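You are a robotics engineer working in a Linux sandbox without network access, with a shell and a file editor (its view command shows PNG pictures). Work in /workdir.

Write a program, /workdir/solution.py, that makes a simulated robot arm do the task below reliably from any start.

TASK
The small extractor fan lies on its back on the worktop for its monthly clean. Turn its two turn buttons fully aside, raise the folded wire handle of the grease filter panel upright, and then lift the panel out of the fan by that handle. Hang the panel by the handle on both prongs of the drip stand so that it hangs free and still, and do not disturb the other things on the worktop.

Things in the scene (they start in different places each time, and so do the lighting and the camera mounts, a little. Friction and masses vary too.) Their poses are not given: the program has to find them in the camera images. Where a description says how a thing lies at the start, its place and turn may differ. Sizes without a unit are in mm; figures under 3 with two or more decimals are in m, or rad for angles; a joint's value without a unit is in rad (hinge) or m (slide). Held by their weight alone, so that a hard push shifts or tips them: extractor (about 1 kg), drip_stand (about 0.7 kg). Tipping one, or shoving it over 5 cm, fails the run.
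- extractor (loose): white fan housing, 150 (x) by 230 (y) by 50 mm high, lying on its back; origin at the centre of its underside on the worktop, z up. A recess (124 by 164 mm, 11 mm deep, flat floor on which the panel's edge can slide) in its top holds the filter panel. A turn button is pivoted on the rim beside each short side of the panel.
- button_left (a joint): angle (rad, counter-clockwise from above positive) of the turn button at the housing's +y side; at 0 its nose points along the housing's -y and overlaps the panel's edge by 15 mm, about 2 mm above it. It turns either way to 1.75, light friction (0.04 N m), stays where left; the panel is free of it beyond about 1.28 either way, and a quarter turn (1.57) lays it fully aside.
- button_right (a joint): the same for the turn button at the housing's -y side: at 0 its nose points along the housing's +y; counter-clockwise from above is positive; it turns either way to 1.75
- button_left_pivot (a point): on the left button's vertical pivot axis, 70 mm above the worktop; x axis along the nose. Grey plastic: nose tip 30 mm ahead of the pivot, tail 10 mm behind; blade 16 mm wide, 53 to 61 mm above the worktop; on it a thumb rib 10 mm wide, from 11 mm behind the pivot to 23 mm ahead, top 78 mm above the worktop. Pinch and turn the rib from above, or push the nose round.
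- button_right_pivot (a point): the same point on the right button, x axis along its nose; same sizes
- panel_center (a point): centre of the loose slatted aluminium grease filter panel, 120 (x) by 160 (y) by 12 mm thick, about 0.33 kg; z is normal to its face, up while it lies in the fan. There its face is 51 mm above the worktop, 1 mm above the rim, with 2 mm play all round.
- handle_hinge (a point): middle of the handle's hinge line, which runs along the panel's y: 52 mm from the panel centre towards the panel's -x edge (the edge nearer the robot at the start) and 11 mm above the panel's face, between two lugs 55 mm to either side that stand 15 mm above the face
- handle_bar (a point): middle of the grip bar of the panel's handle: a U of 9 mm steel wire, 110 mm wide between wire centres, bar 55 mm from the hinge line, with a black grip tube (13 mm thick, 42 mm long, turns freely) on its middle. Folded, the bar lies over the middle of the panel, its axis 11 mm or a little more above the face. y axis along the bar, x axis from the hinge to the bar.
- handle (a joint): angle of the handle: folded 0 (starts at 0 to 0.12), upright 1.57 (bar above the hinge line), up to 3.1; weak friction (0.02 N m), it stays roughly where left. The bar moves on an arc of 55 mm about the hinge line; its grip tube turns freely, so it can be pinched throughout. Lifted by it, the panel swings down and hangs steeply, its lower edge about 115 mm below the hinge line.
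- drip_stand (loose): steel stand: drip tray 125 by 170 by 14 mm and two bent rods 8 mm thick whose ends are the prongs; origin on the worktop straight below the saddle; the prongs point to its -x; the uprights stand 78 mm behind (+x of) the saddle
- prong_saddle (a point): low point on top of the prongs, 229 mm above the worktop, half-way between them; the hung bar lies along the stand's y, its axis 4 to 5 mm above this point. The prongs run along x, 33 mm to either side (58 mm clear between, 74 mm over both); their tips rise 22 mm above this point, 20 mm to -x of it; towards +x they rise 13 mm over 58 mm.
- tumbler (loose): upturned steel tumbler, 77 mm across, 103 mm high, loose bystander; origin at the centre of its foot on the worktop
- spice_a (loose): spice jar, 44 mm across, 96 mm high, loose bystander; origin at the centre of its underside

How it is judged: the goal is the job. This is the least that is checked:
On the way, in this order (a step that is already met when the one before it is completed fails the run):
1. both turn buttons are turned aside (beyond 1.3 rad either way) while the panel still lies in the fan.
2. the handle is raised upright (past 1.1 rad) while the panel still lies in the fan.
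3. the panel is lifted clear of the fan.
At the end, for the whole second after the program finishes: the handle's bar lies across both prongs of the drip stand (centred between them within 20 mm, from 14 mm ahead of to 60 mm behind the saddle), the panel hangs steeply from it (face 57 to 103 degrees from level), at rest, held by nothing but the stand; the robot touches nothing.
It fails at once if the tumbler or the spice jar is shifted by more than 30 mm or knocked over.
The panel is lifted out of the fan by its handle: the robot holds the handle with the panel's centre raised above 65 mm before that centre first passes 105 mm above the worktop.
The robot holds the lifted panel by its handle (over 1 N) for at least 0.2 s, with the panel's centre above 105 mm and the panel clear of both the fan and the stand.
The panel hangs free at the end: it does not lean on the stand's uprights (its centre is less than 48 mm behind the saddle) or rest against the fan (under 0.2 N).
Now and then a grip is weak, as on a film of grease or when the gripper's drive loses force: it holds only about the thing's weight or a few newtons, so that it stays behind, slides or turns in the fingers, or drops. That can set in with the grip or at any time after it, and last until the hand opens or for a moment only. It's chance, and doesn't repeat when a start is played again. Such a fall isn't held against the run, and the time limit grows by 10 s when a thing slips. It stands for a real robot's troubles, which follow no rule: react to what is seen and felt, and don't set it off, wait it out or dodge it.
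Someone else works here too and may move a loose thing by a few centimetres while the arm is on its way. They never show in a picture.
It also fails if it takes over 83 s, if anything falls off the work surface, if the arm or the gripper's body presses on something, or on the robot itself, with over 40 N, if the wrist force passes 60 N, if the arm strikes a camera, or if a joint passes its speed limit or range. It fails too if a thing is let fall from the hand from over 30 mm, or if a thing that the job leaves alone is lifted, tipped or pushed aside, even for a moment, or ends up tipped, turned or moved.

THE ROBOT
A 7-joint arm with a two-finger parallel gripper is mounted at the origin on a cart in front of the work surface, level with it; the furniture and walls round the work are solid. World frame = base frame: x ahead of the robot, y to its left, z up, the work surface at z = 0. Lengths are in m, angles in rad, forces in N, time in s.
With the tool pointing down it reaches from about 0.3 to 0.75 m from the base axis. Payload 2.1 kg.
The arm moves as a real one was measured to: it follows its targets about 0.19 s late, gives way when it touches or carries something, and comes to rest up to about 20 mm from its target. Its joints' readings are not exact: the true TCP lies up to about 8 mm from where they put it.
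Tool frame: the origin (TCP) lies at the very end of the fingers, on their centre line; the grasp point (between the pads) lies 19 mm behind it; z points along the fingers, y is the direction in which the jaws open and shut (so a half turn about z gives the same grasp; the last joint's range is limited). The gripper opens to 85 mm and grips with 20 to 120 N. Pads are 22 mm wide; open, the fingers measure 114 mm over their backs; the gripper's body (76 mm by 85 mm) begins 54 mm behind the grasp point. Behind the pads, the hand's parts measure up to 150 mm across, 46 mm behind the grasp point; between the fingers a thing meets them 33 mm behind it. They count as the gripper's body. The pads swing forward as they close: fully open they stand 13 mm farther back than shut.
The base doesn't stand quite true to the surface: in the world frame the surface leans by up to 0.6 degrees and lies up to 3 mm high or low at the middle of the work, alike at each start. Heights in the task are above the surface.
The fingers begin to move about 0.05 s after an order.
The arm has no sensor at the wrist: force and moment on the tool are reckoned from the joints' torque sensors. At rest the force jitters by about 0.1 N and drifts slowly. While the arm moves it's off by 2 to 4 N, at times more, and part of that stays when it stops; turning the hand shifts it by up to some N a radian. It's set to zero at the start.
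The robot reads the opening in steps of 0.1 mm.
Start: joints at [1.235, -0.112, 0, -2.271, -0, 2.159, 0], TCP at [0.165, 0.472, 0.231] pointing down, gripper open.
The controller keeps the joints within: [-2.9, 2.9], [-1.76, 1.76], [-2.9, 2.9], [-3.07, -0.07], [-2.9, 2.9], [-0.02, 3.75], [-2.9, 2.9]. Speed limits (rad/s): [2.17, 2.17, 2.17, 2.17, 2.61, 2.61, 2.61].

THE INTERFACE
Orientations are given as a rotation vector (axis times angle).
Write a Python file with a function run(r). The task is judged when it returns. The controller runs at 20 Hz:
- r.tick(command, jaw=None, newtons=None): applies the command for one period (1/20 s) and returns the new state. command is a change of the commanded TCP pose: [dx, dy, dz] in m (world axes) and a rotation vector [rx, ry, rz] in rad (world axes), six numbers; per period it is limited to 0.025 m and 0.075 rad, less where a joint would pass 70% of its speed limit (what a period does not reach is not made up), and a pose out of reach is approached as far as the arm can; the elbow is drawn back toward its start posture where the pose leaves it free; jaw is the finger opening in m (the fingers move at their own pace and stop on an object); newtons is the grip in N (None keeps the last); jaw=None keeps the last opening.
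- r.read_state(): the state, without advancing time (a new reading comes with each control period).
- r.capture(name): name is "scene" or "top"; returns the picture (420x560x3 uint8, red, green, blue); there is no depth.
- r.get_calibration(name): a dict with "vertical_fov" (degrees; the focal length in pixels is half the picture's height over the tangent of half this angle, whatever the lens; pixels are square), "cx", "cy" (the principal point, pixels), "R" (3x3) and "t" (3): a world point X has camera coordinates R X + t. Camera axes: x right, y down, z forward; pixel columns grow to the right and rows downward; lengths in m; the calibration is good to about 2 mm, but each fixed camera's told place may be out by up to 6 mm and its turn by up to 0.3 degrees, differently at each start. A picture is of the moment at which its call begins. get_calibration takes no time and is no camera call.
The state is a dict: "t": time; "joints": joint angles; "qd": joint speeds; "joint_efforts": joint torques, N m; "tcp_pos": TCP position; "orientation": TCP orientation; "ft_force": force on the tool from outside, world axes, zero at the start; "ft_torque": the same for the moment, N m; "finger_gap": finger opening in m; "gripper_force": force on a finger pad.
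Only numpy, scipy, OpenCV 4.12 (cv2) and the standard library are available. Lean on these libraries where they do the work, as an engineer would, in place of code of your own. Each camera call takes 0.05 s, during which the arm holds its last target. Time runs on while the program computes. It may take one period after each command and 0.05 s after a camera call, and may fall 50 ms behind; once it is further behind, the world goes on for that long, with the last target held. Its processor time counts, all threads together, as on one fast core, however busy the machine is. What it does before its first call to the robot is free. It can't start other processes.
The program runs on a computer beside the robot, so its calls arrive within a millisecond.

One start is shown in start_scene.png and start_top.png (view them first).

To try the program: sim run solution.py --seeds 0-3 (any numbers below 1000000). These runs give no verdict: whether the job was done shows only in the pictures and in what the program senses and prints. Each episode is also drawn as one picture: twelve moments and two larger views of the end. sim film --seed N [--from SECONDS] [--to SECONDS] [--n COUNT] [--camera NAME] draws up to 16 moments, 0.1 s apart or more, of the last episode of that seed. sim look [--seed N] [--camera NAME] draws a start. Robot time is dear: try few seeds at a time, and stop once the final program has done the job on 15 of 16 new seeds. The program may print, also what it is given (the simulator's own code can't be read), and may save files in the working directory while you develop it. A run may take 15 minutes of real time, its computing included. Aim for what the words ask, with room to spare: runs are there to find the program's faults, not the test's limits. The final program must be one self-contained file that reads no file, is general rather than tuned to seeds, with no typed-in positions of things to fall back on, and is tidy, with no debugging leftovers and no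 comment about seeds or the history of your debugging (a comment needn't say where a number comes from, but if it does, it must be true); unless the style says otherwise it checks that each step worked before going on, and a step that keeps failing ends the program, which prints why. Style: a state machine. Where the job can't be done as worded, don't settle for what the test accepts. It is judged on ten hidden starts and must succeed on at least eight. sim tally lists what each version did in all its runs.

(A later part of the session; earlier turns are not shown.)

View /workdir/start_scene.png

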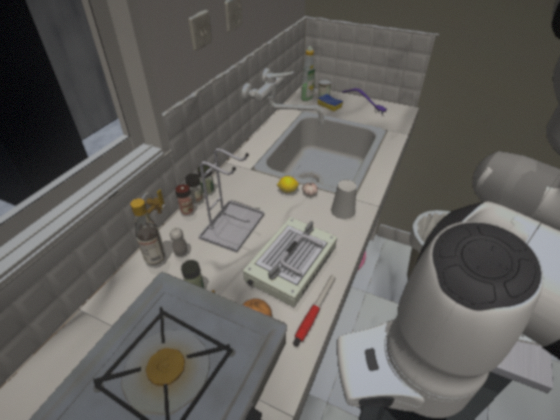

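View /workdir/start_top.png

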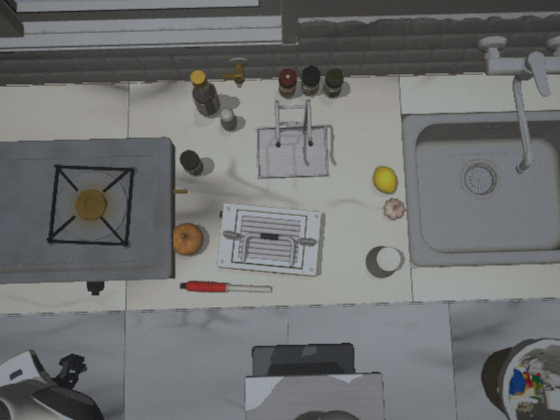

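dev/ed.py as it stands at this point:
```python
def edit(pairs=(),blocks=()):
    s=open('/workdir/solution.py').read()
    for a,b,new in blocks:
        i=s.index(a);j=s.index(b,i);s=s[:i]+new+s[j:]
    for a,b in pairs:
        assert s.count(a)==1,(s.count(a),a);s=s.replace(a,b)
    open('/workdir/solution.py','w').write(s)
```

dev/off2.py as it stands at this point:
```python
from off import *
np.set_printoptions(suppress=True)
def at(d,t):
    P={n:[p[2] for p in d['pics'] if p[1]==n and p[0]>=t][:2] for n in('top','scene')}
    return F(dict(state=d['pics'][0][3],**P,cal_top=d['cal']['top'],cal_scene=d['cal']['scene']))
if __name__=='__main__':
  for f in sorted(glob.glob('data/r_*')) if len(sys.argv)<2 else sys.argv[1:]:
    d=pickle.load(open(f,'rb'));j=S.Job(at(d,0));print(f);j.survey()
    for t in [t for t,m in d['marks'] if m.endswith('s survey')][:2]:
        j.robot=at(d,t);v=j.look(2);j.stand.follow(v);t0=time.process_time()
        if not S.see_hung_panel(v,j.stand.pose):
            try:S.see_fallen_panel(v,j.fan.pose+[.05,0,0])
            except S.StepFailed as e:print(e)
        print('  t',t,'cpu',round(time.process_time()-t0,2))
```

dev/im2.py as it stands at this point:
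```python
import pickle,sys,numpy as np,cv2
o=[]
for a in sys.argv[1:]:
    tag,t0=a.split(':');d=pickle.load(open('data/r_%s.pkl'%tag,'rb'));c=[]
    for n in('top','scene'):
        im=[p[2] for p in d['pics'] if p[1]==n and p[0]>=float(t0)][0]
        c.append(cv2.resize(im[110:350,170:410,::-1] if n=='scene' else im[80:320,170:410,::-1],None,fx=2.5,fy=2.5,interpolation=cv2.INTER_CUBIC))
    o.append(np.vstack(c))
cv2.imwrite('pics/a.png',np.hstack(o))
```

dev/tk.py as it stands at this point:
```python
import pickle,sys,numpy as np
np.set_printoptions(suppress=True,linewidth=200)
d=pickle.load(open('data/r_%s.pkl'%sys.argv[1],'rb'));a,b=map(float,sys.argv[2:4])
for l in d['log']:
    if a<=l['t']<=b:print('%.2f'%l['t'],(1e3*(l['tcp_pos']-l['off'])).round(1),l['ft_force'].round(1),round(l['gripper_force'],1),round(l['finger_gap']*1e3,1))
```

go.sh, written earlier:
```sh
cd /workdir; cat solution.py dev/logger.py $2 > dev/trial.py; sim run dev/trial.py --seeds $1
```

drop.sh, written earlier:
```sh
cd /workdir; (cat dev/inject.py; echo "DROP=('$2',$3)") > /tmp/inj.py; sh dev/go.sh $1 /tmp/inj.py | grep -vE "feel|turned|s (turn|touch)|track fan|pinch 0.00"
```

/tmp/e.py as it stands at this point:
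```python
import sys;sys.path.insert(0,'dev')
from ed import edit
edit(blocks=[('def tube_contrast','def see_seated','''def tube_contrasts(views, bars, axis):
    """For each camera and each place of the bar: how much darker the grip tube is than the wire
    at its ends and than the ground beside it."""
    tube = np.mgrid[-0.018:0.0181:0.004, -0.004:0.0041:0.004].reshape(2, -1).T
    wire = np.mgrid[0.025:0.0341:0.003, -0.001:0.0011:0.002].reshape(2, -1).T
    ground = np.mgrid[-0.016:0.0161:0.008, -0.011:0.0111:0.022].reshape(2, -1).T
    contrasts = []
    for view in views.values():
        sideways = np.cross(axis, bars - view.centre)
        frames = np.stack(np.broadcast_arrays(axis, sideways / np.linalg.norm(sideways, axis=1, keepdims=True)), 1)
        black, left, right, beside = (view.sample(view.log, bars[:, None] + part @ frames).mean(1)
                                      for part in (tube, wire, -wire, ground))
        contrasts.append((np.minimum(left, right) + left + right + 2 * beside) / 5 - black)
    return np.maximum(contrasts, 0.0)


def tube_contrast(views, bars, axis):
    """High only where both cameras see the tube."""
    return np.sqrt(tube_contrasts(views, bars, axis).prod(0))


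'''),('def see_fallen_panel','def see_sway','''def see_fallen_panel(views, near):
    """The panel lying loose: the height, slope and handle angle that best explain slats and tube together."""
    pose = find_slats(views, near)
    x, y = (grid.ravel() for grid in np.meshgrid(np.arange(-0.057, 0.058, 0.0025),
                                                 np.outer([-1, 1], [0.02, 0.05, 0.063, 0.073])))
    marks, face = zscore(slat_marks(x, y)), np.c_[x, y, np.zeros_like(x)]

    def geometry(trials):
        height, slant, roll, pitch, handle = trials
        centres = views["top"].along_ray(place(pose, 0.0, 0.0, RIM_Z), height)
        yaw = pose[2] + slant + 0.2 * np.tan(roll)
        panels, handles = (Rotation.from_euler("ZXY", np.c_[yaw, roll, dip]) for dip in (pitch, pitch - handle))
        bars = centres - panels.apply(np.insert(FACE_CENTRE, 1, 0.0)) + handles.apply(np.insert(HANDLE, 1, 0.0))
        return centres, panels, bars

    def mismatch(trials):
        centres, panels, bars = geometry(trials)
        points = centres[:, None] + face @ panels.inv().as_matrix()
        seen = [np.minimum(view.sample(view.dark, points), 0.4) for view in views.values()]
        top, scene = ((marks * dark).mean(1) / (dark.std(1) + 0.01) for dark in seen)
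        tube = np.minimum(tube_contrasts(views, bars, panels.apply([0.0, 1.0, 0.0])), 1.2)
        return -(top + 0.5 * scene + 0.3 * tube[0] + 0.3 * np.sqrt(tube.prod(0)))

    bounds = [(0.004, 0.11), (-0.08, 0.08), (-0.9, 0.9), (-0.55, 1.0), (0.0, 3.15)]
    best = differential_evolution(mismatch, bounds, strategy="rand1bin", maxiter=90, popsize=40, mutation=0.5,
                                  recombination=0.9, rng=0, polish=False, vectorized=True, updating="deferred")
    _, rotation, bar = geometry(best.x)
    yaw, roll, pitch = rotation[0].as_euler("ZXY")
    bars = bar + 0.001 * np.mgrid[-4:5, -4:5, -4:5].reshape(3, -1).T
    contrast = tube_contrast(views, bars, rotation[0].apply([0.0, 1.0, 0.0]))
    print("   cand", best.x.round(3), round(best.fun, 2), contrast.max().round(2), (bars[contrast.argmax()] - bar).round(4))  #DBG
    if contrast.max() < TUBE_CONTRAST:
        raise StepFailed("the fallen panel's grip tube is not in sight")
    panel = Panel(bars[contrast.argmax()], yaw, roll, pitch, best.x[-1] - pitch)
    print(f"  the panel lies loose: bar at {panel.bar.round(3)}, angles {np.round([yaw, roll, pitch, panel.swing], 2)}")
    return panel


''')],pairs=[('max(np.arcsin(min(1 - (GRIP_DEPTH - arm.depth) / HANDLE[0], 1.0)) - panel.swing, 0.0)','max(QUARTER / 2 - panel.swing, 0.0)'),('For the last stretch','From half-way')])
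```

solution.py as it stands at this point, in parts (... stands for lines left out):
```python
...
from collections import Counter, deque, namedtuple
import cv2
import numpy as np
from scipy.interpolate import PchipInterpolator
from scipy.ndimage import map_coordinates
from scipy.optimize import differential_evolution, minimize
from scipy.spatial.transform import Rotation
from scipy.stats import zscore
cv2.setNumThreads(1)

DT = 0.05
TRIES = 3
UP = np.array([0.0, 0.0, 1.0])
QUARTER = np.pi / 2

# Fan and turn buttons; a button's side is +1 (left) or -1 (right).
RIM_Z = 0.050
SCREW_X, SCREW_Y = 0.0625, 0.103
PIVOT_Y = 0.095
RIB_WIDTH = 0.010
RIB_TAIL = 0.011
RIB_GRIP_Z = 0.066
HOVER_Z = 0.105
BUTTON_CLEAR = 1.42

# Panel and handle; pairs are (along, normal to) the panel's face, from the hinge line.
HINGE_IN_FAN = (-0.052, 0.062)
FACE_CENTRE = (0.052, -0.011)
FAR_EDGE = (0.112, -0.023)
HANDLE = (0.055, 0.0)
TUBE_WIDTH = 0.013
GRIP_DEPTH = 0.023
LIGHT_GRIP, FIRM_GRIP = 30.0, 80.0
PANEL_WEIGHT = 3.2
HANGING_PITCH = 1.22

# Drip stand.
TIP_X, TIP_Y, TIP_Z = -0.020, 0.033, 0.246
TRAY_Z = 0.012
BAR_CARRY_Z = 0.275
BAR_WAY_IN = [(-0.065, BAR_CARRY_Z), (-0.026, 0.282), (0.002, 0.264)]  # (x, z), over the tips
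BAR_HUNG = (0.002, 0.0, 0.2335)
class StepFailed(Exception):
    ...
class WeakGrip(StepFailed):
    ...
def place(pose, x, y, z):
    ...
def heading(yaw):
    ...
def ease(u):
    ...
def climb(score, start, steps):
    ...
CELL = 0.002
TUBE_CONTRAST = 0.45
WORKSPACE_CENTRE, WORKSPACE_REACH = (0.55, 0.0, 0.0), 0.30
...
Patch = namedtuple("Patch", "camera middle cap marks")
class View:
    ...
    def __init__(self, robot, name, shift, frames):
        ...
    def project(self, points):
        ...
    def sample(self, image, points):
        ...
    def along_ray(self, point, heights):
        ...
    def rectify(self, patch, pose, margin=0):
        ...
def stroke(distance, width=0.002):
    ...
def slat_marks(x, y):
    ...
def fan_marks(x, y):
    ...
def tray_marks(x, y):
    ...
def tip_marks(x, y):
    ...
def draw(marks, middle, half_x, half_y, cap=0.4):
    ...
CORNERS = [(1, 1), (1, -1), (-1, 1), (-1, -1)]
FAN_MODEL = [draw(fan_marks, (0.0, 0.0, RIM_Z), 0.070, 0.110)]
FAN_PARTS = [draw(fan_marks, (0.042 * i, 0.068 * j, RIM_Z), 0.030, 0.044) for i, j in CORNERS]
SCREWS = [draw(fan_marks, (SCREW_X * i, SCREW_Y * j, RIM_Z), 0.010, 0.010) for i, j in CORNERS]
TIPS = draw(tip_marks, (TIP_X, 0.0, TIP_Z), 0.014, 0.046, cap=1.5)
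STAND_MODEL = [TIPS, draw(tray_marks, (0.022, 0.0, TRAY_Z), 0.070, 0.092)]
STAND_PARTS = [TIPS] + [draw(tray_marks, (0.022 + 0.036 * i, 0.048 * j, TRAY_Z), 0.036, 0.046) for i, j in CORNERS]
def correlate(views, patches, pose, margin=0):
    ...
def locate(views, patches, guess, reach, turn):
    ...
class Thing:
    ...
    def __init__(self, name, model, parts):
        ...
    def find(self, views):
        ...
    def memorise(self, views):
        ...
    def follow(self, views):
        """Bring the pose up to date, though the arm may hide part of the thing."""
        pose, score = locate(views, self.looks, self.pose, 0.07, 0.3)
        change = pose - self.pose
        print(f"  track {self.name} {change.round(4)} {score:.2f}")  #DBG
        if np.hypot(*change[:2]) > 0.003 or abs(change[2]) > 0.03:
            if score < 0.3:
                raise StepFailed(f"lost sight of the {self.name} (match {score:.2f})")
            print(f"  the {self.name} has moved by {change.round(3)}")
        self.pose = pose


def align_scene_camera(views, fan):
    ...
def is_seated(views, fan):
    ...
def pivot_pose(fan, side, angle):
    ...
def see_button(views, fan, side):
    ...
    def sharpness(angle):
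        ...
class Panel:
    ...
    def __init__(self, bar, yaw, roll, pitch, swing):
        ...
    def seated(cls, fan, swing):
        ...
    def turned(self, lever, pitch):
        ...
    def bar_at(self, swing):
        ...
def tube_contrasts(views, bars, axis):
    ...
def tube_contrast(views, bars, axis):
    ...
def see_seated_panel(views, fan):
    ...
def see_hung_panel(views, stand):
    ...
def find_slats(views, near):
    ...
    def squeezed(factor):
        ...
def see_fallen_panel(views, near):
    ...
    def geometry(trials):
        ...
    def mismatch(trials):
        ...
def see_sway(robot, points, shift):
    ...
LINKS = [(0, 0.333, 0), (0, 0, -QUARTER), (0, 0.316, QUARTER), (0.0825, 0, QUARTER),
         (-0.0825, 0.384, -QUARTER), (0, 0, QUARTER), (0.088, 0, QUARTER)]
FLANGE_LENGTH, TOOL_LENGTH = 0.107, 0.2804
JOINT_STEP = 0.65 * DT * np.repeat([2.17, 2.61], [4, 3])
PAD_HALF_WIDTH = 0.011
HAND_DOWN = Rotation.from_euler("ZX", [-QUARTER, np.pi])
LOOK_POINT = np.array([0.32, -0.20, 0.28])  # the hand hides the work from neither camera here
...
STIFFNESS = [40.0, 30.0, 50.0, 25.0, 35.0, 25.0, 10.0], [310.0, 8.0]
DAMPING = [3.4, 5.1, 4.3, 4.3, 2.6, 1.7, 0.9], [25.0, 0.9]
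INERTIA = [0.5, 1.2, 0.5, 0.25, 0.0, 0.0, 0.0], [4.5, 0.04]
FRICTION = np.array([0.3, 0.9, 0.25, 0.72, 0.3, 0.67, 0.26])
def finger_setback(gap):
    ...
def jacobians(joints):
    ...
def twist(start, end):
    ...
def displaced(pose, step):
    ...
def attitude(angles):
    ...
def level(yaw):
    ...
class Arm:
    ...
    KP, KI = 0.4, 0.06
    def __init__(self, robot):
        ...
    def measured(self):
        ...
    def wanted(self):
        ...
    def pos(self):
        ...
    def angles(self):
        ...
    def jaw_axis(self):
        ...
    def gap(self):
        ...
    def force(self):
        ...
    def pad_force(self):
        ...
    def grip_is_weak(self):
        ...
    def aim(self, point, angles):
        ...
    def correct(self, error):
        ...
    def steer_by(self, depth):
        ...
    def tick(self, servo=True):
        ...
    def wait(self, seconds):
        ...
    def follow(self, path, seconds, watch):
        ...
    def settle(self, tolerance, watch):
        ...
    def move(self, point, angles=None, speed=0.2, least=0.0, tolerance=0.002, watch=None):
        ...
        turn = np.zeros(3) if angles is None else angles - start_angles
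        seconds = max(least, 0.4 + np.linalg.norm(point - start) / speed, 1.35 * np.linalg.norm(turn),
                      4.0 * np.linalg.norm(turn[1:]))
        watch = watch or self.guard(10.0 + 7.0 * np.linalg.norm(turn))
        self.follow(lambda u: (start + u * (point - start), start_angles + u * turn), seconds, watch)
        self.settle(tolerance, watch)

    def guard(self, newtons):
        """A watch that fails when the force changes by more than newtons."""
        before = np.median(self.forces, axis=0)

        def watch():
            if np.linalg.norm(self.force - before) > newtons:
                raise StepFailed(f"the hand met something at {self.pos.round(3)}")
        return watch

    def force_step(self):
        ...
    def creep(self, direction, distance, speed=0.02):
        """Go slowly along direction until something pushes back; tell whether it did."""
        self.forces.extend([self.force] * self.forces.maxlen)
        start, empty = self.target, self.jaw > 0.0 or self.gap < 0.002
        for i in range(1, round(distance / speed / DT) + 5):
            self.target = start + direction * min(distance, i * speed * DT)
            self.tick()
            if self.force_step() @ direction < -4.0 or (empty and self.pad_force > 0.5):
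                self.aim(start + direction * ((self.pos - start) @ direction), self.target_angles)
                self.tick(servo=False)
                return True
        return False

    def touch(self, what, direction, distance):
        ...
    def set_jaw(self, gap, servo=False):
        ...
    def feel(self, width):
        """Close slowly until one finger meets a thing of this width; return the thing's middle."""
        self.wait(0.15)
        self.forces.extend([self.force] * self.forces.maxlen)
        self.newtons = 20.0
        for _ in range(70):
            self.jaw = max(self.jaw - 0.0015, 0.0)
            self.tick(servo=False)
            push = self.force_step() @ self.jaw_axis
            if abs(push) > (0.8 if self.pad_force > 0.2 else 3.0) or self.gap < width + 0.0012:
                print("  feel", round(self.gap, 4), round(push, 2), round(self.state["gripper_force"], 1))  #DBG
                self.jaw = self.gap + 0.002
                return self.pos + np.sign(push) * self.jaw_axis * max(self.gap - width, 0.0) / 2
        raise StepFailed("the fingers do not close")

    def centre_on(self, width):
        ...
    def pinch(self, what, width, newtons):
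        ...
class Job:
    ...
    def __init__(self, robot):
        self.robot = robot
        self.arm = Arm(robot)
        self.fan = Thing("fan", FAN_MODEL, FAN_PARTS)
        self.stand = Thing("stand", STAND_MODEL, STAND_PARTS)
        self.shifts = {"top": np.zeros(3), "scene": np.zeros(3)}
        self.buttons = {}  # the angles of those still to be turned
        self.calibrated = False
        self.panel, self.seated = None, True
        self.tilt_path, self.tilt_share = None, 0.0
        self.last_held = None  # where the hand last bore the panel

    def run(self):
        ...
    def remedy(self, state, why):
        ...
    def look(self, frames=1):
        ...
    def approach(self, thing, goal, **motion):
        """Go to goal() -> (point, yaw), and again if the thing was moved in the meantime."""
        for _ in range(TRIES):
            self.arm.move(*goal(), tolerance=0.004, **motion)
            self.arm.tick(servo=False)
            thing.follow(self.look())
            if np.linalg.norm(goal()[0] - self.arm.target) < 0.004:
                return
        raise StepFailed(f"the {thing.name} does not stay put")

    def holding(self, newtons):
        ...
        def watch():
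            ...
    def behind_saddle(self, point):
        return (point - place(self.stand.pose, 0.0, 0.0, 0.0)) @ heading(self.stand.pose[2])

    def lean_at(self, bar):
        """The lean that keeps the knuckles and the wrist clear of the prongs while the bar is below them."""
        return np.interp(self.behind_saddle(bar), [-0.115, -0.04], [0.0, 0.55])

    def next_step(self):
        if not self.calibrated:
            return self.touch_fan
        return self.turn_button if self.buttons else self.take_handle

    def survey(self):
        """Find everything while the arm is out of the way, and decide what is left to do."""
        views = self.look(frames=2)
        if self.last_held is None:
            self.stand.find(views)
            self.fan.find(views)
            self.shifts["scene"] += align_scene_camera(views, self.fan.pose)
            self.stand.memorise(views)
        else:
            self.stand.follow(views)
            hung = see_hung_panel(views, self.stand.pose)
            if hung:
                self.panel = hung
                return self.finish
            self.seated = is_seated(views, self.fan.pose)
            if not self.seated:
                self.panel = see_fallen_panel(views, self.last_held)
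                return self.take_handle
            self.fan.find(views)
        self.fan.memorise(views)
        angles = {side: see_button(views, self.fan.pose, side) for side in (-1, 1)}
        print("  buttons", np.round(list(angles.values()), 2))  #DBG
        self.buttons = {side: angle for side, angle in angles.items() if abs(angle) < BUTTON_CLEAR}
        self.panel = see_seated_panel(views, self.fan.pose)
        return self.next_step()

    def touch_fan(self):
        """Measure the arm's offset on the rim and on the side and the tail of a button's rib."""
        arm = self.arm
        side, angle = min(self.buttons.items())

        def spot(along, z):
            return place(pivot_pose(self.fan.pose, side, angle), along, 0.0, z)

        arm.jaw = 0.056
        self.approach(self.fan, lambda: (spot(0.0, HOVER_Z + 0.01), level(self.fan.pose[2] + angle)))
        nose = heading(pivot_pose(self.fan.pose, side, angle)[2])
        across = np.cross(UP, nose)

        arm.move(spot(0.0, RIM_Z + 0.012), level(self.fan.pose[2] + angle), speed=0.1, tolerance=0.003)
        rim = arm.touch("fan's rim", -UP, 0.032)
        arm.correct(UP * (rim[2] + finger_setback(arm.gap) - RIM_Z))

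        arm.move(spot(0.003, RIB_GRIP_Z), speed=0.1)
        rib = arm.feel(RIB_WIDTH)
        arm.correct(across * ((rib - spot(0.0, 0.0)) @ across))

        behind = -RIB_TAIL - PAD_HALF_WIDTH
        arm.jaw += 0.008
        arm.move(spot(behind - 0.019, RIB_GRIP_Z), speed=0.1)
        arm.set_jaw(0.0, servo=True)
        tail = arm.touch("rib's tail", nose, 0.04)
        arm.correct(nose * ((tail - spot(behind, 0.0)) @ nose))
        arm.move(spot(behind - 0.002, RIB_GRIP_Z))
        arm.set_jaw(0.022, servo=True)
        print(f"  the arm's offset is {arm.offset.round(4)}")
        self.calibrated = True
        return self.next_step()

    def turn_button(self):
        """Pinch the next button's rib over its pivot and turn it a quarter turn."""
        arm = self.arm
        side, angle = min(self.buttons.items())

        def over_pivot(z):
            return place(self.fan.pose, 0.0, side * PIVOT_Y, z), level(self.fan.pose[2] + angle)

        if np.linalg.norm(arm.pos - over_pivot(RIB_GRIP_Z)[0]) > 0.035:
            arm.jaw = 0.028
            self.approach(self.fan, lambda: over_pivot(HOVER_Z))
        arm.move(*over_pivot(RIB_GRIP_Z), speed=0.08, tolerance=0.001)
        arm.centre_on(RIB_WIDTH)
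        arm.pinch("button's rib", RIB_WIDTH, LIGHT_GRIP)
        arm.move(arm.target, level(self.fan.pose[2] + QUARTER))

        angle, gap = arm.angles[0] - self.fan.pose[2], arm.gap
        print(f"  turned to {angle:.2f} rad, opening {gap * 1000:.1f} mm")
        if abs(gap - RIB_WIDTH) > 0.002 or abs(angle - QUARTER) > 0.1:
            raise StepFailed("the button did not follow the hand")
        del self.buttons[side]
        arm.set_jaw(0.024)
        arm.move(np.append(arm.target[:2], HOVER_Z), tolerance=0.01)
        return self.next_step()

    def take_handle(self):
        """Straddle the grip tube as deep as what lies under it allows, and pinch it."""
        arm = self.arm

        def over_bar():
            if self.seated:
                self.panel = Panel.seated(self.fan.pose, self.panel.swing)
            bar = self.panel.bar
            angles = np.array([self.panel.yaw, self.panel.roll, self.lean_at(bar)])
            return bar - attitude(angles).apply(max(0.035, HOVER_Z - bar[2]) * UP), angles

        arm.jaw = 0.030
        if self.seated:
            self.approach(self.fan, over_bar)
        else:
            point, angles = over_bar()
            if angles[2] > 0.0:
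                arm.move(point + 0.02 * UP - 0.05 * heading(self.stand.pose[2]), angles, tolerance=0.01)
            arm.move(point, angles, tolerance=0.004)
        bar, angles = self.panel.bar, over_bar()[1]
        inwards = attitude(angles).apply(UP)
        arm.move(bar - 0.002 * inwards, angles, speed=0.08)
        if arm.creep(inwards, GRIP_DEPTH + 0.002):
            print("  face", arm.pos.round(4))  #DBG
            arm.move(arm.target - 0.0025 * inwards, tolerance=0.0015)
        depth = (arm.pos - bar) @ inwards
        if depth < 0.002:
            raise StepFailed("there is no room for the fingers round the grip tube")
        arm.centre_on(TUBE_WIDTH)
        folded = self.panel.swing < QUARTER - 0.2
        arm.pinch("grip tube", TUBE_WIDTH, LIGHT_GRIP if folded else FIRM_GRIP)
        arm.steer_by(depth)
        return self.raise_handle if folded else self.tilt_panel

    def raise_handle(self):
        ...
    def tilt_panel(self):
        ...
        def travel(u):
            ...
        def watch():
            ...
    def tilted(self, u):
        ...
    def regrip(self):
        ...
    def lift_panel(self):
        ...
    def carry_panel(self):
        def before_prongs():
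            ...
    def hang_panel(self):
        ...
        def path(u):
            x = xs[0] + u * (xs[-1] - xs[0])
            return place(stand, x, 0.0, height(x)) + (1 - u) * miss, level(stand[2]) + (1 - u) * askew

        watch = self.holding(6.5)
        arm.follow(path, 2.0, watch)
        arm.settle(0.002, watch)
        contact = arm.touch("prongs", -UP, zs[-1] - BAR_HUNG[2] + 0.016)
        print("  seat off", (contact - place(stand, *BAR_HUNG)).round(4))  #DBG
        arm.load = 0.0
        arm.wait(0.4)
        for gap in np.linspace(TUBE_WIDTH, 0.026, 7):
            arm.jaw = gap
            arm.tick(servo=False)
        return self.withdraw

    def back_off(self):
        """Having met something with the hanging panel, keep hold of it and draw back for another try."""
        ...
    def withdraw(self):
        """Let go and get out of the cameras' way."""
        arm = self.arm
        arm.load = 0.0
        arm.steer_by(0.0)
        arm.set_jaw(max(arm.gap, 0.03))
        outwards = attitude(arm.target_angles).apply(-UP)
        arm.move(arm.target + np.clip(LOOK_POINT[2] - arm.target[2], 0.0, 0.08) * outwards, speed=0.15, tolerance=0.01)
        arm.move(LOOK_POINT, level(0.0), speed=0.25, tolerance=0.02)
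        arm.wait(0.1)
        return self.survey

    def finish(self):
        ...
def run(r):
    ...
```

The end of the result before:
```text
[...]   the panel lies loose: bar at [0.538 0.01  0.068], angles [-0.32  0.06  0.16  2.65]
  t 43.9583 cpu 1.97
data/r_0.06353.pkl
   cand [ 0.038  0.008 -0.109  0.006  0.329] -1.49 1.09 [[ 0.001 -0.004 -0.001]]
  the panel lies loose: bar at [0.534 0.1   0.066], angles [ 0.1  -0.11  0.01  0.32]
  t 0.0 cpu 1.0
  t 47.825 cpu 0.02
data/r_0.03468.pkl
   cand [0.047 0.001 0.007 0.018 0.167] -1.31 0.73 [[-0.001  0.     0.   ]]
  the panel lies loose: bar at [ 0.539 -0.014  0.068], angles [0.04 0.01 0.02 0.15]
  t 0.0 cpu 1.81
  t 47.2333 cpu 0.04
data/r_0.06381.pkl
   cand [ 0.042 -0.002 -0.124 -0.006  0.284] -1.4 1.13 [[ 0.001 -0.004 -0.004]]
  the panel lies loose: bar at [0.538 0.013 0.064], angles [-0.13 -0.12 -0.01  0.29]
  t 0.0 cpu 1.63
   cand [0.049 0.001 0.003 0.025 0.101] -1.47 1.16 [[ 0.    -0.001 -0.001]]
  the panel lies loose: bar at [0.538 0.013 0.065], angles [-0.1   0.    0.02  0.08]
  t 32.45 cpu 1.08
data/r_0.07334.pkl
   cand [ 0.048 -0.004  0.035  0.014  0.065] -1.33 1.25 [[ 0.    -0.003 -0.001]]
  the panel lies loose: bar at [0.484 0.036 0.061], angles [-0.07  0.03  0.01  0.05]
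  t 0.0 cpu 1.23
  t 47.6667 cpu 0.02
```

```bash
cd /workdir; cat > /tmp/e.py <<'E'
import sys;sys.path.insert(0,'dev')
from ed import edit
edit(pairs=[('np.c_[x, y, np.zeros_like(x)]\n','np.c_[x, y, np.full_like(x, -SLAT_DEPTH)]\n    ray = place(pose, 0.0, 0.0, RIM_Z) - views["top"].centre\n    obliqueness = ray @ heading(pose[2]) / -ray[2]  # makes a roll look like a turn\n'),
('0.2 * np.tan(roll)','obliqueness * np.tan(roll)'),
('        return -(top + 0.5 * scene + 0.3 * tube[0] + 0.3 * np.sqrt(tube.prod(0)))','        unlevel = np.minimum(abs(trials[2]), 0.2)\n        return 0.3 * unlevel - top - 0.5 * scene - 0.3 * (tube[0] + np.sqrt(tube.prod(0)))'),
('TUBE_WIDTH = 0.013\n','SLAT_DEPTH = 0.003\nTUBE_WIDTH = 0.013\n')])
E
python3 /tmp/e.py; OMP_NUM_THREADS=1 python3 dev/off2.py data/keep/* data/r_0.06353.pkl data/r_0.06381.pkl | grep -E "panel"; sh dev/drop.sh 10 carry_panel 1.2;  sh dev/go.sh 12-15 | tee /tmp/o.txt | grep -vE "feel|centre \[|pinch|turned|s (turn|take|raise|lift|carry|hang|touch|tilt)"
```

```text
  the panel lies loose: bar at [0.499 0.044 0.071], angles [0.17 0.01 0.03 0.08]
  the panel lies loose: bar at [0.531 0.029 0.129], angles [ 0.   -0.09  0.44  2.1 ]
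  the panel lies loose: bar at [0.518 0.034 0.07 ], angles [0.33 0.   0.02 0.09]
the fallen panel's grip tube is not in sight
  the panel lies loose: bar at [0.482 0.072 0.063], angles [ 0.08  0.   -0.01  0.04]
  the panel lies loose: bar at [0.354 0.064 0.093], angles [ 0.07 -0.    0.08  2.81]
  the panel lies loose: bar at [ 0.485 -0.003  0.069], angles [-0.22  0.01  0.    0.13]
  the panel lies loose: bar at [0.429 0.011 0.059], angles [-0.26  0.   -0.15  3.21]
  the panel lies loose: bar at [0.524 0.08  0.063], angles [-0.31  0.02 -0.    0.08]
  the panel lies loose: bar at [0.446 0.105 0.125], angles [-0.3   0.    0.09  1.89]
  the panel lies loose: bar at [0.482 0.072 0.063], angles [ 0.08  0.   -0.01  0.04]
the panel is not to be seen lying face up (match 0.33)
  the panel lies loose: bar at [ 0.485 -0.003  0.069], angles [-0.22  0.01  0.    0.13]
  the panel lies loose: bar at [0.538 0.011 0.068], angles [-0.32  0.05  0.14  2.66]
  the panel lies loose: bar at [0.534 0.1   0.067], angles [ 0.12 -0.   -0.04  0.17]
  the panel lies loose: bar at [0.537 0.013 0.066], angles [-0.1  -0.   -0.    0.04]
  the panel lies loose: bar at [0.537 0.013 0.066], angles [-0.09  0.01 -0.01  0.07]
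seed 10: ran (78.16 s, 3.36 s of it while the program computed)
  peaks (forces smoothed over 0.04 s; joint_speed as a share of its limit): {'wrist_N': 11.74, 'joint_speed': 0.66}
  printed:
    tag 0.05027
      0.0 s survey
      stand at [ 0.668 -0.011 -0.047] (match 0.70)
      fan at [0.497 0.045 0.166] (match 0.67)
      buttons [0.11 0.04]
      tube 0.7 0.18
      the arm's offset is [ 0.0042 -0.0053  0.003 ]
      centre [ 0.0002 -0.0006 -0.0003]
      centre [0.0014 0.0008 0.0003]
     23.9 s take_handle
      face [0.4984 0.0449 0.0496]
      centre [ 0.001   0.0002 -0.0012]
      pinch 0.011832 29.2
     30.0 s raise_handle
      pinch 0.010608 77.9
     32.7 s tilt_panel
      track stand [0. 0. 0.] 1.00
     35.4 s lift_panel
     36.7 s carry_panel
      failed: the handle slipped out of the fingers
     38.4 s withdraw
     41.2 s survey
      track stand [ 0.009  -0.0024  0.0133] 0.70
      the stand has moved by [ 0.009 -0.002  0.013]
      hung? 0.14
      seated? 0.31 0.3
       slats [0.66  0.033 0.193] 0.67
       cand [ 2.800e-02 -1.000e-03  2.000e-03 -1.200e-02  2.583e+00] -1.24 0.69 [[0. 0. 0.]]
      the panel lies loose: bar at [0.568 0.013 0.067], angles [ 0.19  0.   -0.01  2.59]
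     42.8 s take_handle
      centre [-0.0008 -0.0004 -0.0002]
      pinch 0.01088 77.8
     49.5 s tilt_panel
      track stand [ 0.      0.     -0.0012] 0.67
      failed: the hand met something at [0.574 0.014 0.091]
     50.8 s withdraw
      failed: the hand met something at [0.571 0.014 0.115]
     51.6 s withdraw
     54.6 s survey
      track stand [-0.      0.0001 -0.0002] 0.71
      hung? 0.13
      seated? 0.33 0.28
       slats [0.656 0.033 0.23 ] 0.66
       cand [ 0.029 -0.     0.004  0.014  2.343] -1.21 0.65 [[-0.001  0.     0.002]]
      the panel lies loose: bar at [0.573 0.012 0.082], angles [0.23 0.   0.01 2.33]
     55.9 s take_handle
      centre [ 0.0005  0.     -0.0003]
      pinch 0.010336 78.0
     62.1 s tilt_panel
      track stand [-0.      0.      0.0007] 0.68
     65.3 s lift_panel
     66.7 s carry_panel
      track stand [0.0001 0.0003 0.0051] 0.49
     68.6 s hang_panel
      seat off [ 0.0008 -0.0001  0.009 ]
     72.6 s withdraw
     75.8 s survey
      track stand [-0.0009  0.0004 -0.003 ] 0.67
      hung? 0.82
      the bar lies on the prongs, 4 mm behind the saddle and 2 mm off centre
     76.1 s finish
      the panel hangs still on the stand (sway 0.01 pixels)
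    end 76.7917
seed 10 drawn, picture: /workdir/pics/film_30_10.png
1 run
seed 12: ran (48.83 s, 0.63 s of it while the program computed)
  peaks (forces smoothed over 0.04 s; joint_speed as a share of its limit): {'wrist_N': 6.87, 'joint_speed': 0.62}
  printed:
    tag 0.03710
      0.0 s survey
      stand at [ 0.692 -0.01   0.062] (match 0.70)
      fan at [ 0.485  0.054 -0.232] (match 0.73)
      buttons [0.04 0.11]
      tube 1.25 0.08
      track fan [-0.0001 -0.     -0.002 ] 0.80
      the arm's offset is [ 0.0049 -0.0065  0.002 ]
      track fan [-0.0003  0.0002 -0.0005] 0.65
      track fan [-0.0002 -0.0001 -0.0015] 0.46
      face [0.4871 0.0533 0.0504]
      track stand [0. 0. 0.] 1.00
      track stand [ 0.0002 -0.      0.0049] 0.63
      seat off [ 0.0011 -0.0003  0.0035]
     43.3 s withdraw
     46.5 s survey
      track stand [-0.0004  0.0001 -0.0072] 0.72
      hung? 1.19
      the bar lies on the prongs, 4 mm behind the saddle and 0 mm off centre
     46.8 s finish
      the panel hangs still on the stand (sway 0.02 pixels)
    end 47.5333
seed 13: ran (50.09 s, 0.74 s of it while the program computed)
  peaks (forces smoothed over 0.04 s; joint_speed as a share of its limit): {'wrist_N': 8.2, 'joint_speed': 0.62}; upsets: ['drip_stand was moved 32 mm at 17.9 s']
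  printed:
    tag 0.07614
      0.0 s survey
      stand at [0.698 0.034 0.099] (match 0.67)
      fan at [ 0.473 -0.01  -0.451] (match 0.71)
      buttons [ 0.   -0.21]
      tube 0.85 0.06
      track fan [-0.     -0.     -0.0002] 0.83
      the arm's offset is [ 0.0004 -0.006   0.0014]
      track fan [-0.0001  0.     -0.0037] 0.65
      track fan [ 0.0001  0.     -0.0017] 0.39
      face [ 0.4757 -0.0118  0.0508]
      track stand [-0.0177 -0.0264 -0.0051] 0.90
      the stand has moved by [-0.018 -0.026 -0.005]
      track stand [-0.0002 -0.0006  0.0089] 0.59
      seat off [0.0011 0.0001 0.0037]
     44.5 s withdraw
     47.8 s survey
      track stand [ 0.0004  0.0009 -0.0067] 0.58
      hung? 0.9
      the bar lies on the prongs, 4 mm behind the saddle and 0 mm off centre
     48.0 s finish
      the panel hangs still on the stand (sway 0.02 pixels)
    end 48.7333
seed 14: ran (49.29 s, 0.69 s of it while the program computed)
  peaks (forces smoothed over 0.04 s; joint_speed as a share of its limit): {'wrist_N': 6.13, 'joint_speed': 0.62}
  printed:
    tag 0.07524
      0.0 s survey
      stand at [ 0.692 -0.045  0.087] (match 0.72)
      fan at [ 0.53   0.045 -0.145] (match 0.68)
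      buttons [ 0.11 -0.14]
      tube 0.87 0.1
      track fan [-0.0001  0.0002  0.0021] 0.66
      the arm's offset is [ 0.0059 -0.0103  0.0032]
      track fan [-0.0001 -0.0002 -0.0048] 0.65
      track fan [-0.0011 -0.0001  0.0099] 0.45
      face [0.5321 0.0443 0.0497]
      track stand [0. 0. 0.] 1.00
      track stand [ 0.0001 -0.0001 -0.0001] 0.48
      seat off [ 0.001  -0.0003  0.0029]
     43.8 s withdraw
     47.0 s survey
      track stand [-0.0003  0.0001  0.0012] 0.71
      hung? 0.76
      the bar lies on the prongs, 4 mm behind the saddle and 0 mm off centre
     47.2 s finish
      the panel hangs still on the stand (sway 0.03 pixels)
    end 47.9417
seed 15: ran (47.98 s, 0.73 s of it while the program computed)
  peaks (forces smoothed over 0.04 s; joint_speed as a share of its limit): {'wrist_N': 6.82, 'joint_speed': 0.62}
  printed:
    tag 0.06933
      0.0 s survey
      stand at [0.63  0.101 0.106] (match 0.77)
      fan at [ 0.466  0.092 -0.14 ] (match 0.76)
      buttons [0.18 0.  ]
      tube 0.92 0.0
      track fan [-0.0001  0.0001  0.0001] 0.78
      the arm's offset is [ 0.0051 -0.0056  0.0024]
      track fan [-0.0002 -0.     -0.0019] 0.68
      track fan [-0.0005  0.      0.0042] 0.49
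      face [0.468  0.0919 0.0497]
      track stand [0. 0. 0.] 1.00
      track stand [-0.0001 -0.      0.0003] 0.63
      seat off [ 0.0007 -0.0001  0.0032]
     42.4 s withdraw
     45.7 s survey
      track stand [-0.0001  0.0002  0.0002] 0.68
      hung? 0.78
      the bar lies on the prongs, 4 mm behind the saddle and 2 mm off centre
     46.0 s finish
      the panel hangs still on the stand (sway 0.01 pixels)
    end 46.6833
seed 12 drawn, picture: /workdir/pics/film_34_12.png
seed 13 drawn, picture: /workdir/pics/film_34_13.png
seed 14 drawn, picture: /workdir/pics/film_34_14.png
seed 15 drawn, picture: /workdir/pics/film_34_15.png
4 run
```

```bash
cd /workdir; python3 dev/im2.py 0.05027:41.1 0.05027:49.4 0.05027:54.5; python3 dev/tk.py 0.05027 49.7 52 | awk 'NR%2==0'
```

View /workdir/pics/a.png

```text
49.83 [568.9  13.3  43.9] [4.  0.6 0.6] 77.9 10.9
49.93 [568.9  13.3  44. ] [ 3.8  0.3 -1.2] 77.6 10.9
50.03 [569.   13.4  44. ] [ 4.4  0.2 -3. ] 77.6 10.9
50.13 [569.   13.4  44. ] [ 4.8  0.1 -4.5] 77.6 10.7
50.23 [569.1  13.4  44.1] [ 4.5  0.  -6.3] 77.6 10.7
50.33 [569.2  13.5  44.5] [ 4.   0.5 -7.3] 77.6 10.7
50.43 [569.6  13.5  46.1] [ 3.7  0.9 -8.2] 77.6 10.7
50.53 [570.8  13.6  49.7] [ 3.9  1.6 -8.7] 77.6 10.7
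50.63 [573.1  14.   55.3] [ 4.4  1.  -9.5] 77.9 10.7
50.73 [575.1  14.4  61.6] [  4.9  -0.2 -11.3] 78.1 10.7
50.83 [576.   14.7  67.8] [  4.   -0.9 -11.8] 78.5 10.7
50.93 [577.4  15.3  75.1] [ 3.3 -0.9 -1.4] 0.0 16.7
51.03 [580.2  15.6  81.7] [ 3.8 -0.7  1. ] 0.0 29.6
51.13 [579.5  15.7  80.1] [ 3.8 -0.6  0.1] 0.0 30.1
51.23 [577.2  15.3  75.6] [ 3.8 -0.9 -1.6] 0.0 30.1
51.33 [575.2  14.8  75.3] [ 3.6 -1.1 -1.6] 0.0 30.1
51.43 [574.5  14.7  82.7] [ 4.6 -0.1 -0.7] 0.0 30.1
51.53 [573.1  14.5  97.2] [ 5.   0.5 -0.6] 0.0 30.1
51.63 [571.1  14.4 115. ] [ 3.8 -0.2  0.6] 0.0 30.1
51.73 [570.7  14.3 131.7] [3.6 0.  2.7] 0.0 30.1
51.83 [572.5  14.3 135.9] [4.4 0.1 2.5] 0.0 30.1
51.93 [571.5  14.5 127.8] [ 5.  -0.2  0.3] 0.0 30.1
```

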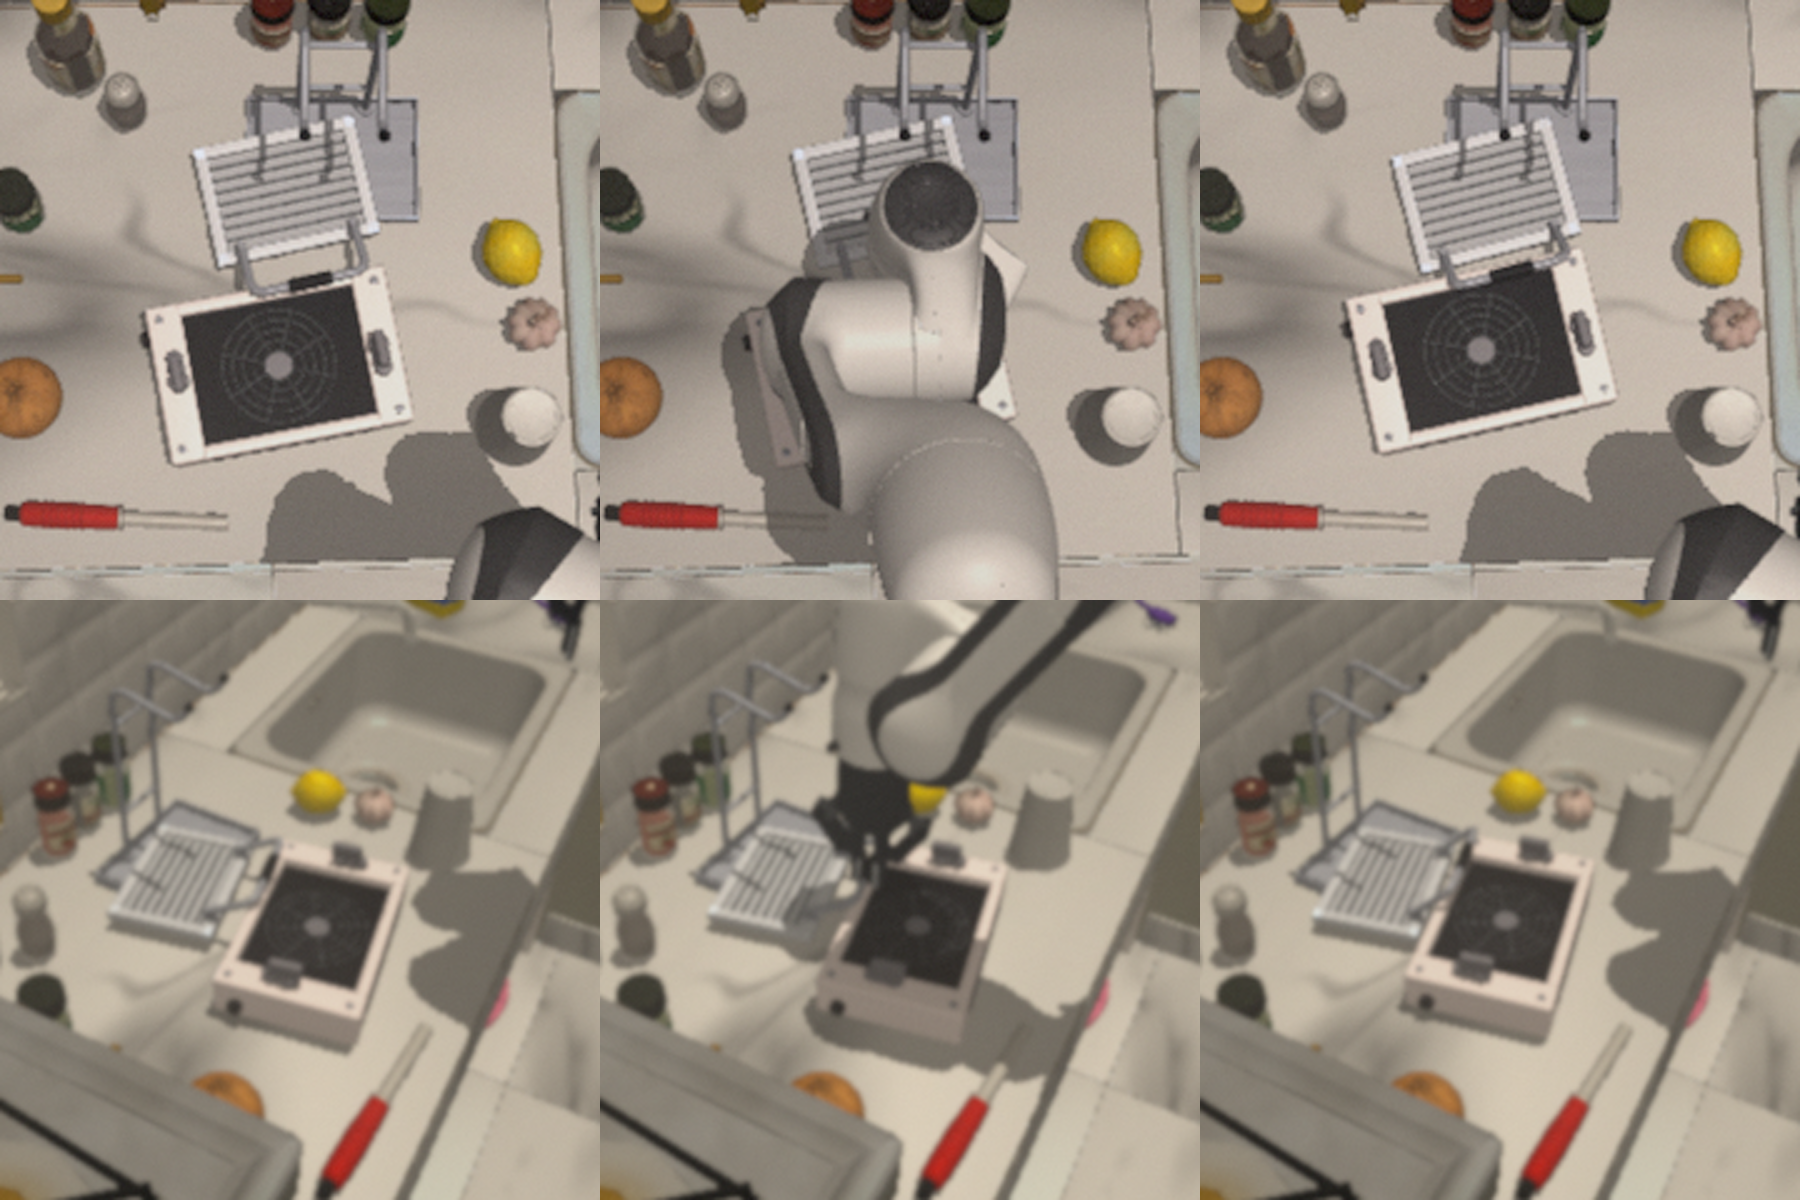

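```bash
cd /workdir; cat > /tmp/e.py <<'E'
import sys;sys.path.insert(0,'dev')
from ed import edit
edit(pairs=[
('        if arm.creep(inwards, GRIP_DEPTH + 0.002):','''        # A fallen handle may lie over the fan's rim, which must stay out of the jaws.
        room = GRIP_DEPTH if self.seated else np.clip(bar[2] - RIM_Z - 0.002, 0.007, GRIP_DEPTH)
        if arm.creep(inwards, room + 0.002):'''),
('self.target, self.jaw > 0.0 or self.gap < 0.002','self.target, self.pad_force < 0.5'),
('        arm.set_jaw(max(arm.gap, 0.03))\n','        arm.set_jaw(max(arm.gap, 0.03))\n        arm.tare()\n'),
('''did."""
        self.forces.extend([self.force] * self.forces.maxlen)''','''did."""
        self.tare()'''),
('''        self.wait(0.15)
        self.forces.extend([self.force] * self.forces.maxlen)''','''        self.wait(0.15)
        self.tare()'''),
('    def guard(self','''    def tare(self):
        self.forces.extend([self.force] * self.forces.maxlen)

    def guard(self'''),
('        arm.set_jaw(0.0, servo=True)\n','        arm.set_jaw(0.001, servo=True)\n'),
('self.buttons = {}  # the angles of those still to be turned','self.buttons = {}  # their angles, by side'),
('''    def next_step(self):
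        if not self.calibrated:
            return self.touch_fan
        return self.turn_button if self.buttons else self.take_handle''','''    def latched_sides(self):
        return [side for side, angle in self.buttons.items() if abs(angle) < BUTTON_CLEAR]

    def next_step(self):
        if not self.calibrated:
            return self.touch_fan
        return self.turn_button if self.latched_sides() else self.take_handle'''),
('''        angles = {side: see_button(views, self.fan.pose, side) for side in (-1, 1)}
        print("  buttons", np.round(list(angles.values()), 2))  #DBG
        self.buttons = {side: angle for side, angle in angles.items() if abs(angle) < BUTTON_CLEAR}
''','''        self.buttons = {side: see_button(views, self.fan.pose, side) for side in (RIGHT, LEFT)}
'''),
('''rib."""
        arm = self.arm
        side, angle = min(self.buttons.items())
''','''rib."""
        arm, side, angle = self.arm, RIGHT, self.buttons[RIGHT]
        arm.correct(-arm.offset)
'''),
('''turn."""
        arm = self.arm
        side, angle = min(self.buttons.items())
''','''turn."""
        arm, side = self.arm, self.latched_sides()[0]
        angle = self.buttons[side]
'''),
('''        angle, gap = arm.angles[0] - self.fan.pose[2], arm.gap
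        print(f"  turned to {angle:.2f} rad, opening {gap * 1000:.1f} mm")
        if abs(gap - RIB_WIDTH) > 0.002 or abs(angle - QUARTER) > 0.1:
            raise StepFailed("the button did not follow the hand")
        del self.buttons[side]
''','''        # Jaws still shut to the rib's width lie flat on it, so the button's angle is the hand's.
        reached = arm.angles[0] - self.fan.pose[2]
        if abs(arm.gap - RIB_WIDTH) > 0.002 or abs(reached - QUARTER) > 0.1:
            raise StepFailed("the button did not follow the hand")
        print(f"  turned to {reached:.2f} rad")
        self.buttons[side] = reached
'''),
('# Fan and turn buttons; a button\'s side is +1 (left) or -1 (right).\n','# Fan and turn buttons.\nLEFT, RIGHT = 1, -1\n'),
('''        print(f"  the arm's offset is''','''        arm.tick(servo=False)
        if self.fan.follow(self.look()):
            raise StepFailed("the fan moved while it was being touched")
        if np.any(np.abs(arm.offset) > (0.022, 0.022, 0.011)):
            raise StepFailed(f"touch and sight disagree by {arm.offset.round(3)}")
        print(f"  the arm's offset is'''),
('part of the thing."""','part of the thing; tell whether it moved."""'),
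('        if np.hypot(*change[:2]) > 0.003 or abs(change[2]) > 0.03:\n','        moved = np.hypot(*change[:2]) > 0.003 or abs(change[2]) > 0.03\n        if moved:\n'),
('''has moved by {change.round(3)}")
        self.pose = pose
''','''has moved by {change.round(3)}")
        self.pose = pose
        return moved
'''),
])
E
python3 /tmp/e.py
cat > /tmp/inj2.py <<'E'

def _inject(R):
    import functools
    j=R.job;st=dict(t0=None,n=0,m=0);f=j.tilt_panel;f2=j.touch_fan;f3=j.take_handle
    @functools.wraps(f)
    def g():
        if st['t0'] is None:st['t0']=R.read_state()['t']+1.7
        return f()
    @functools.wraps(f2)
    def g2():
        if not st['n']:j.fan.pose=j.fan.pose+[-.02,.022,.1];st['n']=1
        return f2()
    @functools.wraps(f3)
    def g3():
        if not st['m']:j.fan.pose=j.fan.pose+[-.012,-.025,-.05];st['m']=1
        return f3()
    j.tilt_panel=g;j.touch_fan=g2;j.take_handle=g3;tk=R.tick
    def tick(c,jaw=None,n=None):
        if st['t0'] is not None and R.read_state()['t']>st['t0']:
            if jaw>0.01:st['t0']=1e9
            else:n=20
        return tk(c,jaw,n)
    R.tick=tick
E
sh dev/go.sh 16 /tmp/inj2.py | grep -vE "feel|centre \["; sh dev/drop.sh 10 carry_panel 1.2 | sed -n '1,2p;/carry/,$p'
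cat > dev/mg.py <<'E'
from off2 import *
import io,contextlib,cv2
for f in sorted(glob.glob('data/r_*')):
    d=pickle.load(open(f,'rb'));j=S.Job(at(d,0))
    with contextlib.redirect_stdout(io.StringIO()):j.survey()
    v=j.look(2);o=[];A=np.linspace(-1.75,1.75,101);al,ac=np.mgrid[-0.004:0.0241:0.001,-0.009:0.0091:0.001]
    for s in(-1,1):
        sc=np.array([np.sum(np.tanh(np.diff(v['top'].sample(v['top'].log,S.place(S.pivot_pose(j.fan.pose,s,a),al,ac,.072)),axis=1)/.05).mean(0)**2) for a in A]);o+=[A[sc.argmax()],sc[abs(A-A[sc.argmax()])>.35].max()/sc.max()]
    w=[]
    for t in sorted({p[0] for p in d['pics'] if p[1]=='top' and 3<p[0]<28}):
        j.robot=at(d,t);j.robot.k=-1;j.robot.d['top']=j.robot.d['top'][:1];j.robot.d['scene']=j.robot.d['scene'][:1];v=j.look()
        m=np.max([S.correlate(v,j.fan.looks,j.fan.pose+[0,0,a],35) for a in np.arange(-.3,.31,.05)],0);b=m.max();m[32:39,29:42]=0;w.append('%.2f/%.2f'%(b,m.max()))
    print(f,np.round(o,2),w)
E
OMP_NUM_THREADS=1 python3 dev/mg.py
```

```text
seed 16: ran (50.73 s, 1.08 s of it while the program computed)
  peaks (forces smoothed over 0.04 s; joint_speed as a share of its limit): {'wrist_N': 7.53, 'joint_speed': 0.61}; upsets: ['drip_stand was moved 20 mm at 3.5 s']
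  printed:
    tag 0.05900
      0.0 s survey
      stand at [ 0.683 -0.052  0.116] (match 0.71)
      fan at [ 0.509  0.084 -0.228] (match 0.78)
      tube 1.29 0.1
      0.4 s touch_fan
      track fan [ 0.02   -0.0221 -0.099 ] 0.81
      the fan has moved by [ 0.02  -0.022 -0.099]
      track fan [-0.0002  0.0002 -0.0035] 0.75
      track fan [-0.0001 -0.     -0.0005] 0.81
      the arm's offset is [0.008  0.0026 0.0019]
     12.4 s turn_button
      pinch 0.008976 31.0
      turned to 1.57 rad
     16.7 s turn_button
      track fan [-0.      0.0001 -0.0012] 0.65
      pinch 0.009112 29.0
      turned to 1.57 rad
     24.1 s take_handle
      track fan [0.0117 0.0253 0.0472] 0.44
      the fan has moved by [0.012 0.025 0.047]
      track fan [ 0.0001 -0.0002  0.0007] 0.43
      face [0.5121 0.0839 0.0508]
      pinch 0.011696 29.2
     31.0 s raise_handle
      pinch 0.010744 77.9
     33.8 s tilt_panel
      track stand [ 0.0192 -0.0041  0.0008] 0.90
      the stand has moved by [ 0.019 -0.004  0.001]
     36.6 s lift_panel
     37.8 s carry_panel
      track stand [-0.0001  0.0001  0.0043] 0.57
     40.7 s hang_panel
      seat off [ 0.001  -0.0004  0.0034]
     45.1 s withdraw
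     48.3 s survey
      track stand [ 0.0005 -0.0003 -0.0079] 0.65
      hung? 1.0
      the bar lies on the prongs, 6 mm behind the saddle and 2 mm off centre
     48.6 s finish
      the panel hangs still on the stand (sway 0.01 pixels)
    end 49.3417
seed 16 drawn, picture: /workdir/pics/film_35_16.png
1 run
seed 10: ran (64.05 s, 1.75 s of it while the program computed)
  peaks (forces smoothed over 0.04 s; joint_speed as a share of its limit): {'wrist_N': 5.82, 'joint_speed': 0.66}
     36.8 s carry_panel
      failed: the handle slipped out of the fingers
     38.5 s withdraw
     41.3 s survey
      track stand [ 0.0237 -0.0035  0.0016] 0.87
      the stand has moved by [ 0.024 -0.004  0.002]
      hung? 0.11
      seated? 0.31 0.34
       slats [0.601 0.021 0.02 ] 0.69
       cand [ 5.000e-02  2.000e-03 -8.800e-02  4.330e-01  2.528e+00] -0.8 0.77 [[0.    0.001 0.   ]]
      the panel lies loose: bar at [0.531 0.029 0.129], angles [ 0.   -0.09  0.43  2.09]
     42.5 s take_handle
      centre [ 0.0005  0.0007 -0.0002]
      pinch 0.010472 77.9
     48.3 s tilt_panel
      track stand [ 0.0003 -0.      0.0008] 0.85
     50.8 s lift_panel
     52.2 s carry_panel
      track stand [-0.0003 -0.0001  0.0026] 0.48
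     54.2 s hang_panel
      seat off [ 0.0014 -0.0001  0.0075]
     58.5 s withdraw
     61.7 s survey
      track stand [-0.0003  0.0003 -0.0045] 0.69
      hung? 0.84
      the bar lies on the prongs, 4 mm behind the saddle and 2 mm off centre
     62.0 s finish
      the panel hangs still on the stand (sway 0.02 pixels)
    end 62.6917
seed 10 drawn, picture: /workdir/pics/film_36_10.png
1 run
data/r_0.03468.pkl [ 0.    0.34 -0.03  0.34] ['0.73/0.39', '0.62/0.37', '0.48/0.31']
data/r_0.03710.pkl [0.04 0.27 0.11 0.27] ['0.80/0.43', '0.65/0.38', '0.45/0.31']
data/r_0.03874.pkl [ 0.    0.2  -0.1   0.24] ['0.79/0.42', '0.64/0.42', '0.40/0.33']
data/r_0.05027.pkl [0.11 0.25 0.04 0.28] ['0.65/0.33', '0.73/0.36', '0.58/0.31', '0.47/0.31']
data/r_0.05337.pkl [ 0.18  0.52 -0.21  0.5 ] ['0.77/0.43', '0.55/0.43', '0.44/0.30']
data/r_0.05900.pkl [0.21 0.24 0.11 0.35] ['0.81/0.49', '0.75/0.46', '0.81/0.50', '0.64/0.42', '0.44/0.34', '0.43/0.34']
data/r_0.06002.pkl [-0.03  0.18  0.14  0.23] ['0.71/0.41', '0.53/0.34', '0.42/0.28']
data/r_0.06124.pkl [0.14 0.3  0.07 0.28] ['0.73/0.36', '0.59/0.33']
data/r_0.06353.pkl [ 0.04  0.27 -0.03  0.23] ['0.66/0.36', '0.59/0.35', '0.36/0.24']
data/r_0.06381.pkl [-0.21  0.22 -0.07  0.22] ['0.74/0.41', '0.61/0.38', '0.45/0.30']
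data/r_0.06434.pkl [0.   0.21 0.04 0.2 ] ['0.71/0.38', '0.99/0.53', '0.99/0.53', '0.72/0.39', '0.56/0.36']
data/r_0.06840.pkl [ 0.14  0.4  -0.21  0.43] ['0.81/0.44', '0.64/0.37', '0.48/0.32']
data/r_0.06933.pkl [0.18 0.17 0.   0.28] ['0.78/0.46', '0.67/0.41', '0.48/0.30']
data/r_0.07334.pkl [ 0.07  0.35 -0.07  0.23] ['0.82/0.46', '0.46/0.32', '0.48/0.30']
data/r_0.07524.pkl [ 0.11  0.24 -0.14  0.26] ['0.65/0.40', '0.65/0.39', '0.44/0.32']
data/r_0.07614.pkl [ 0.    0.26 -0.21  0.29] ['0.83/0.47', '0.64/0.39', '0.39/0.31']
```

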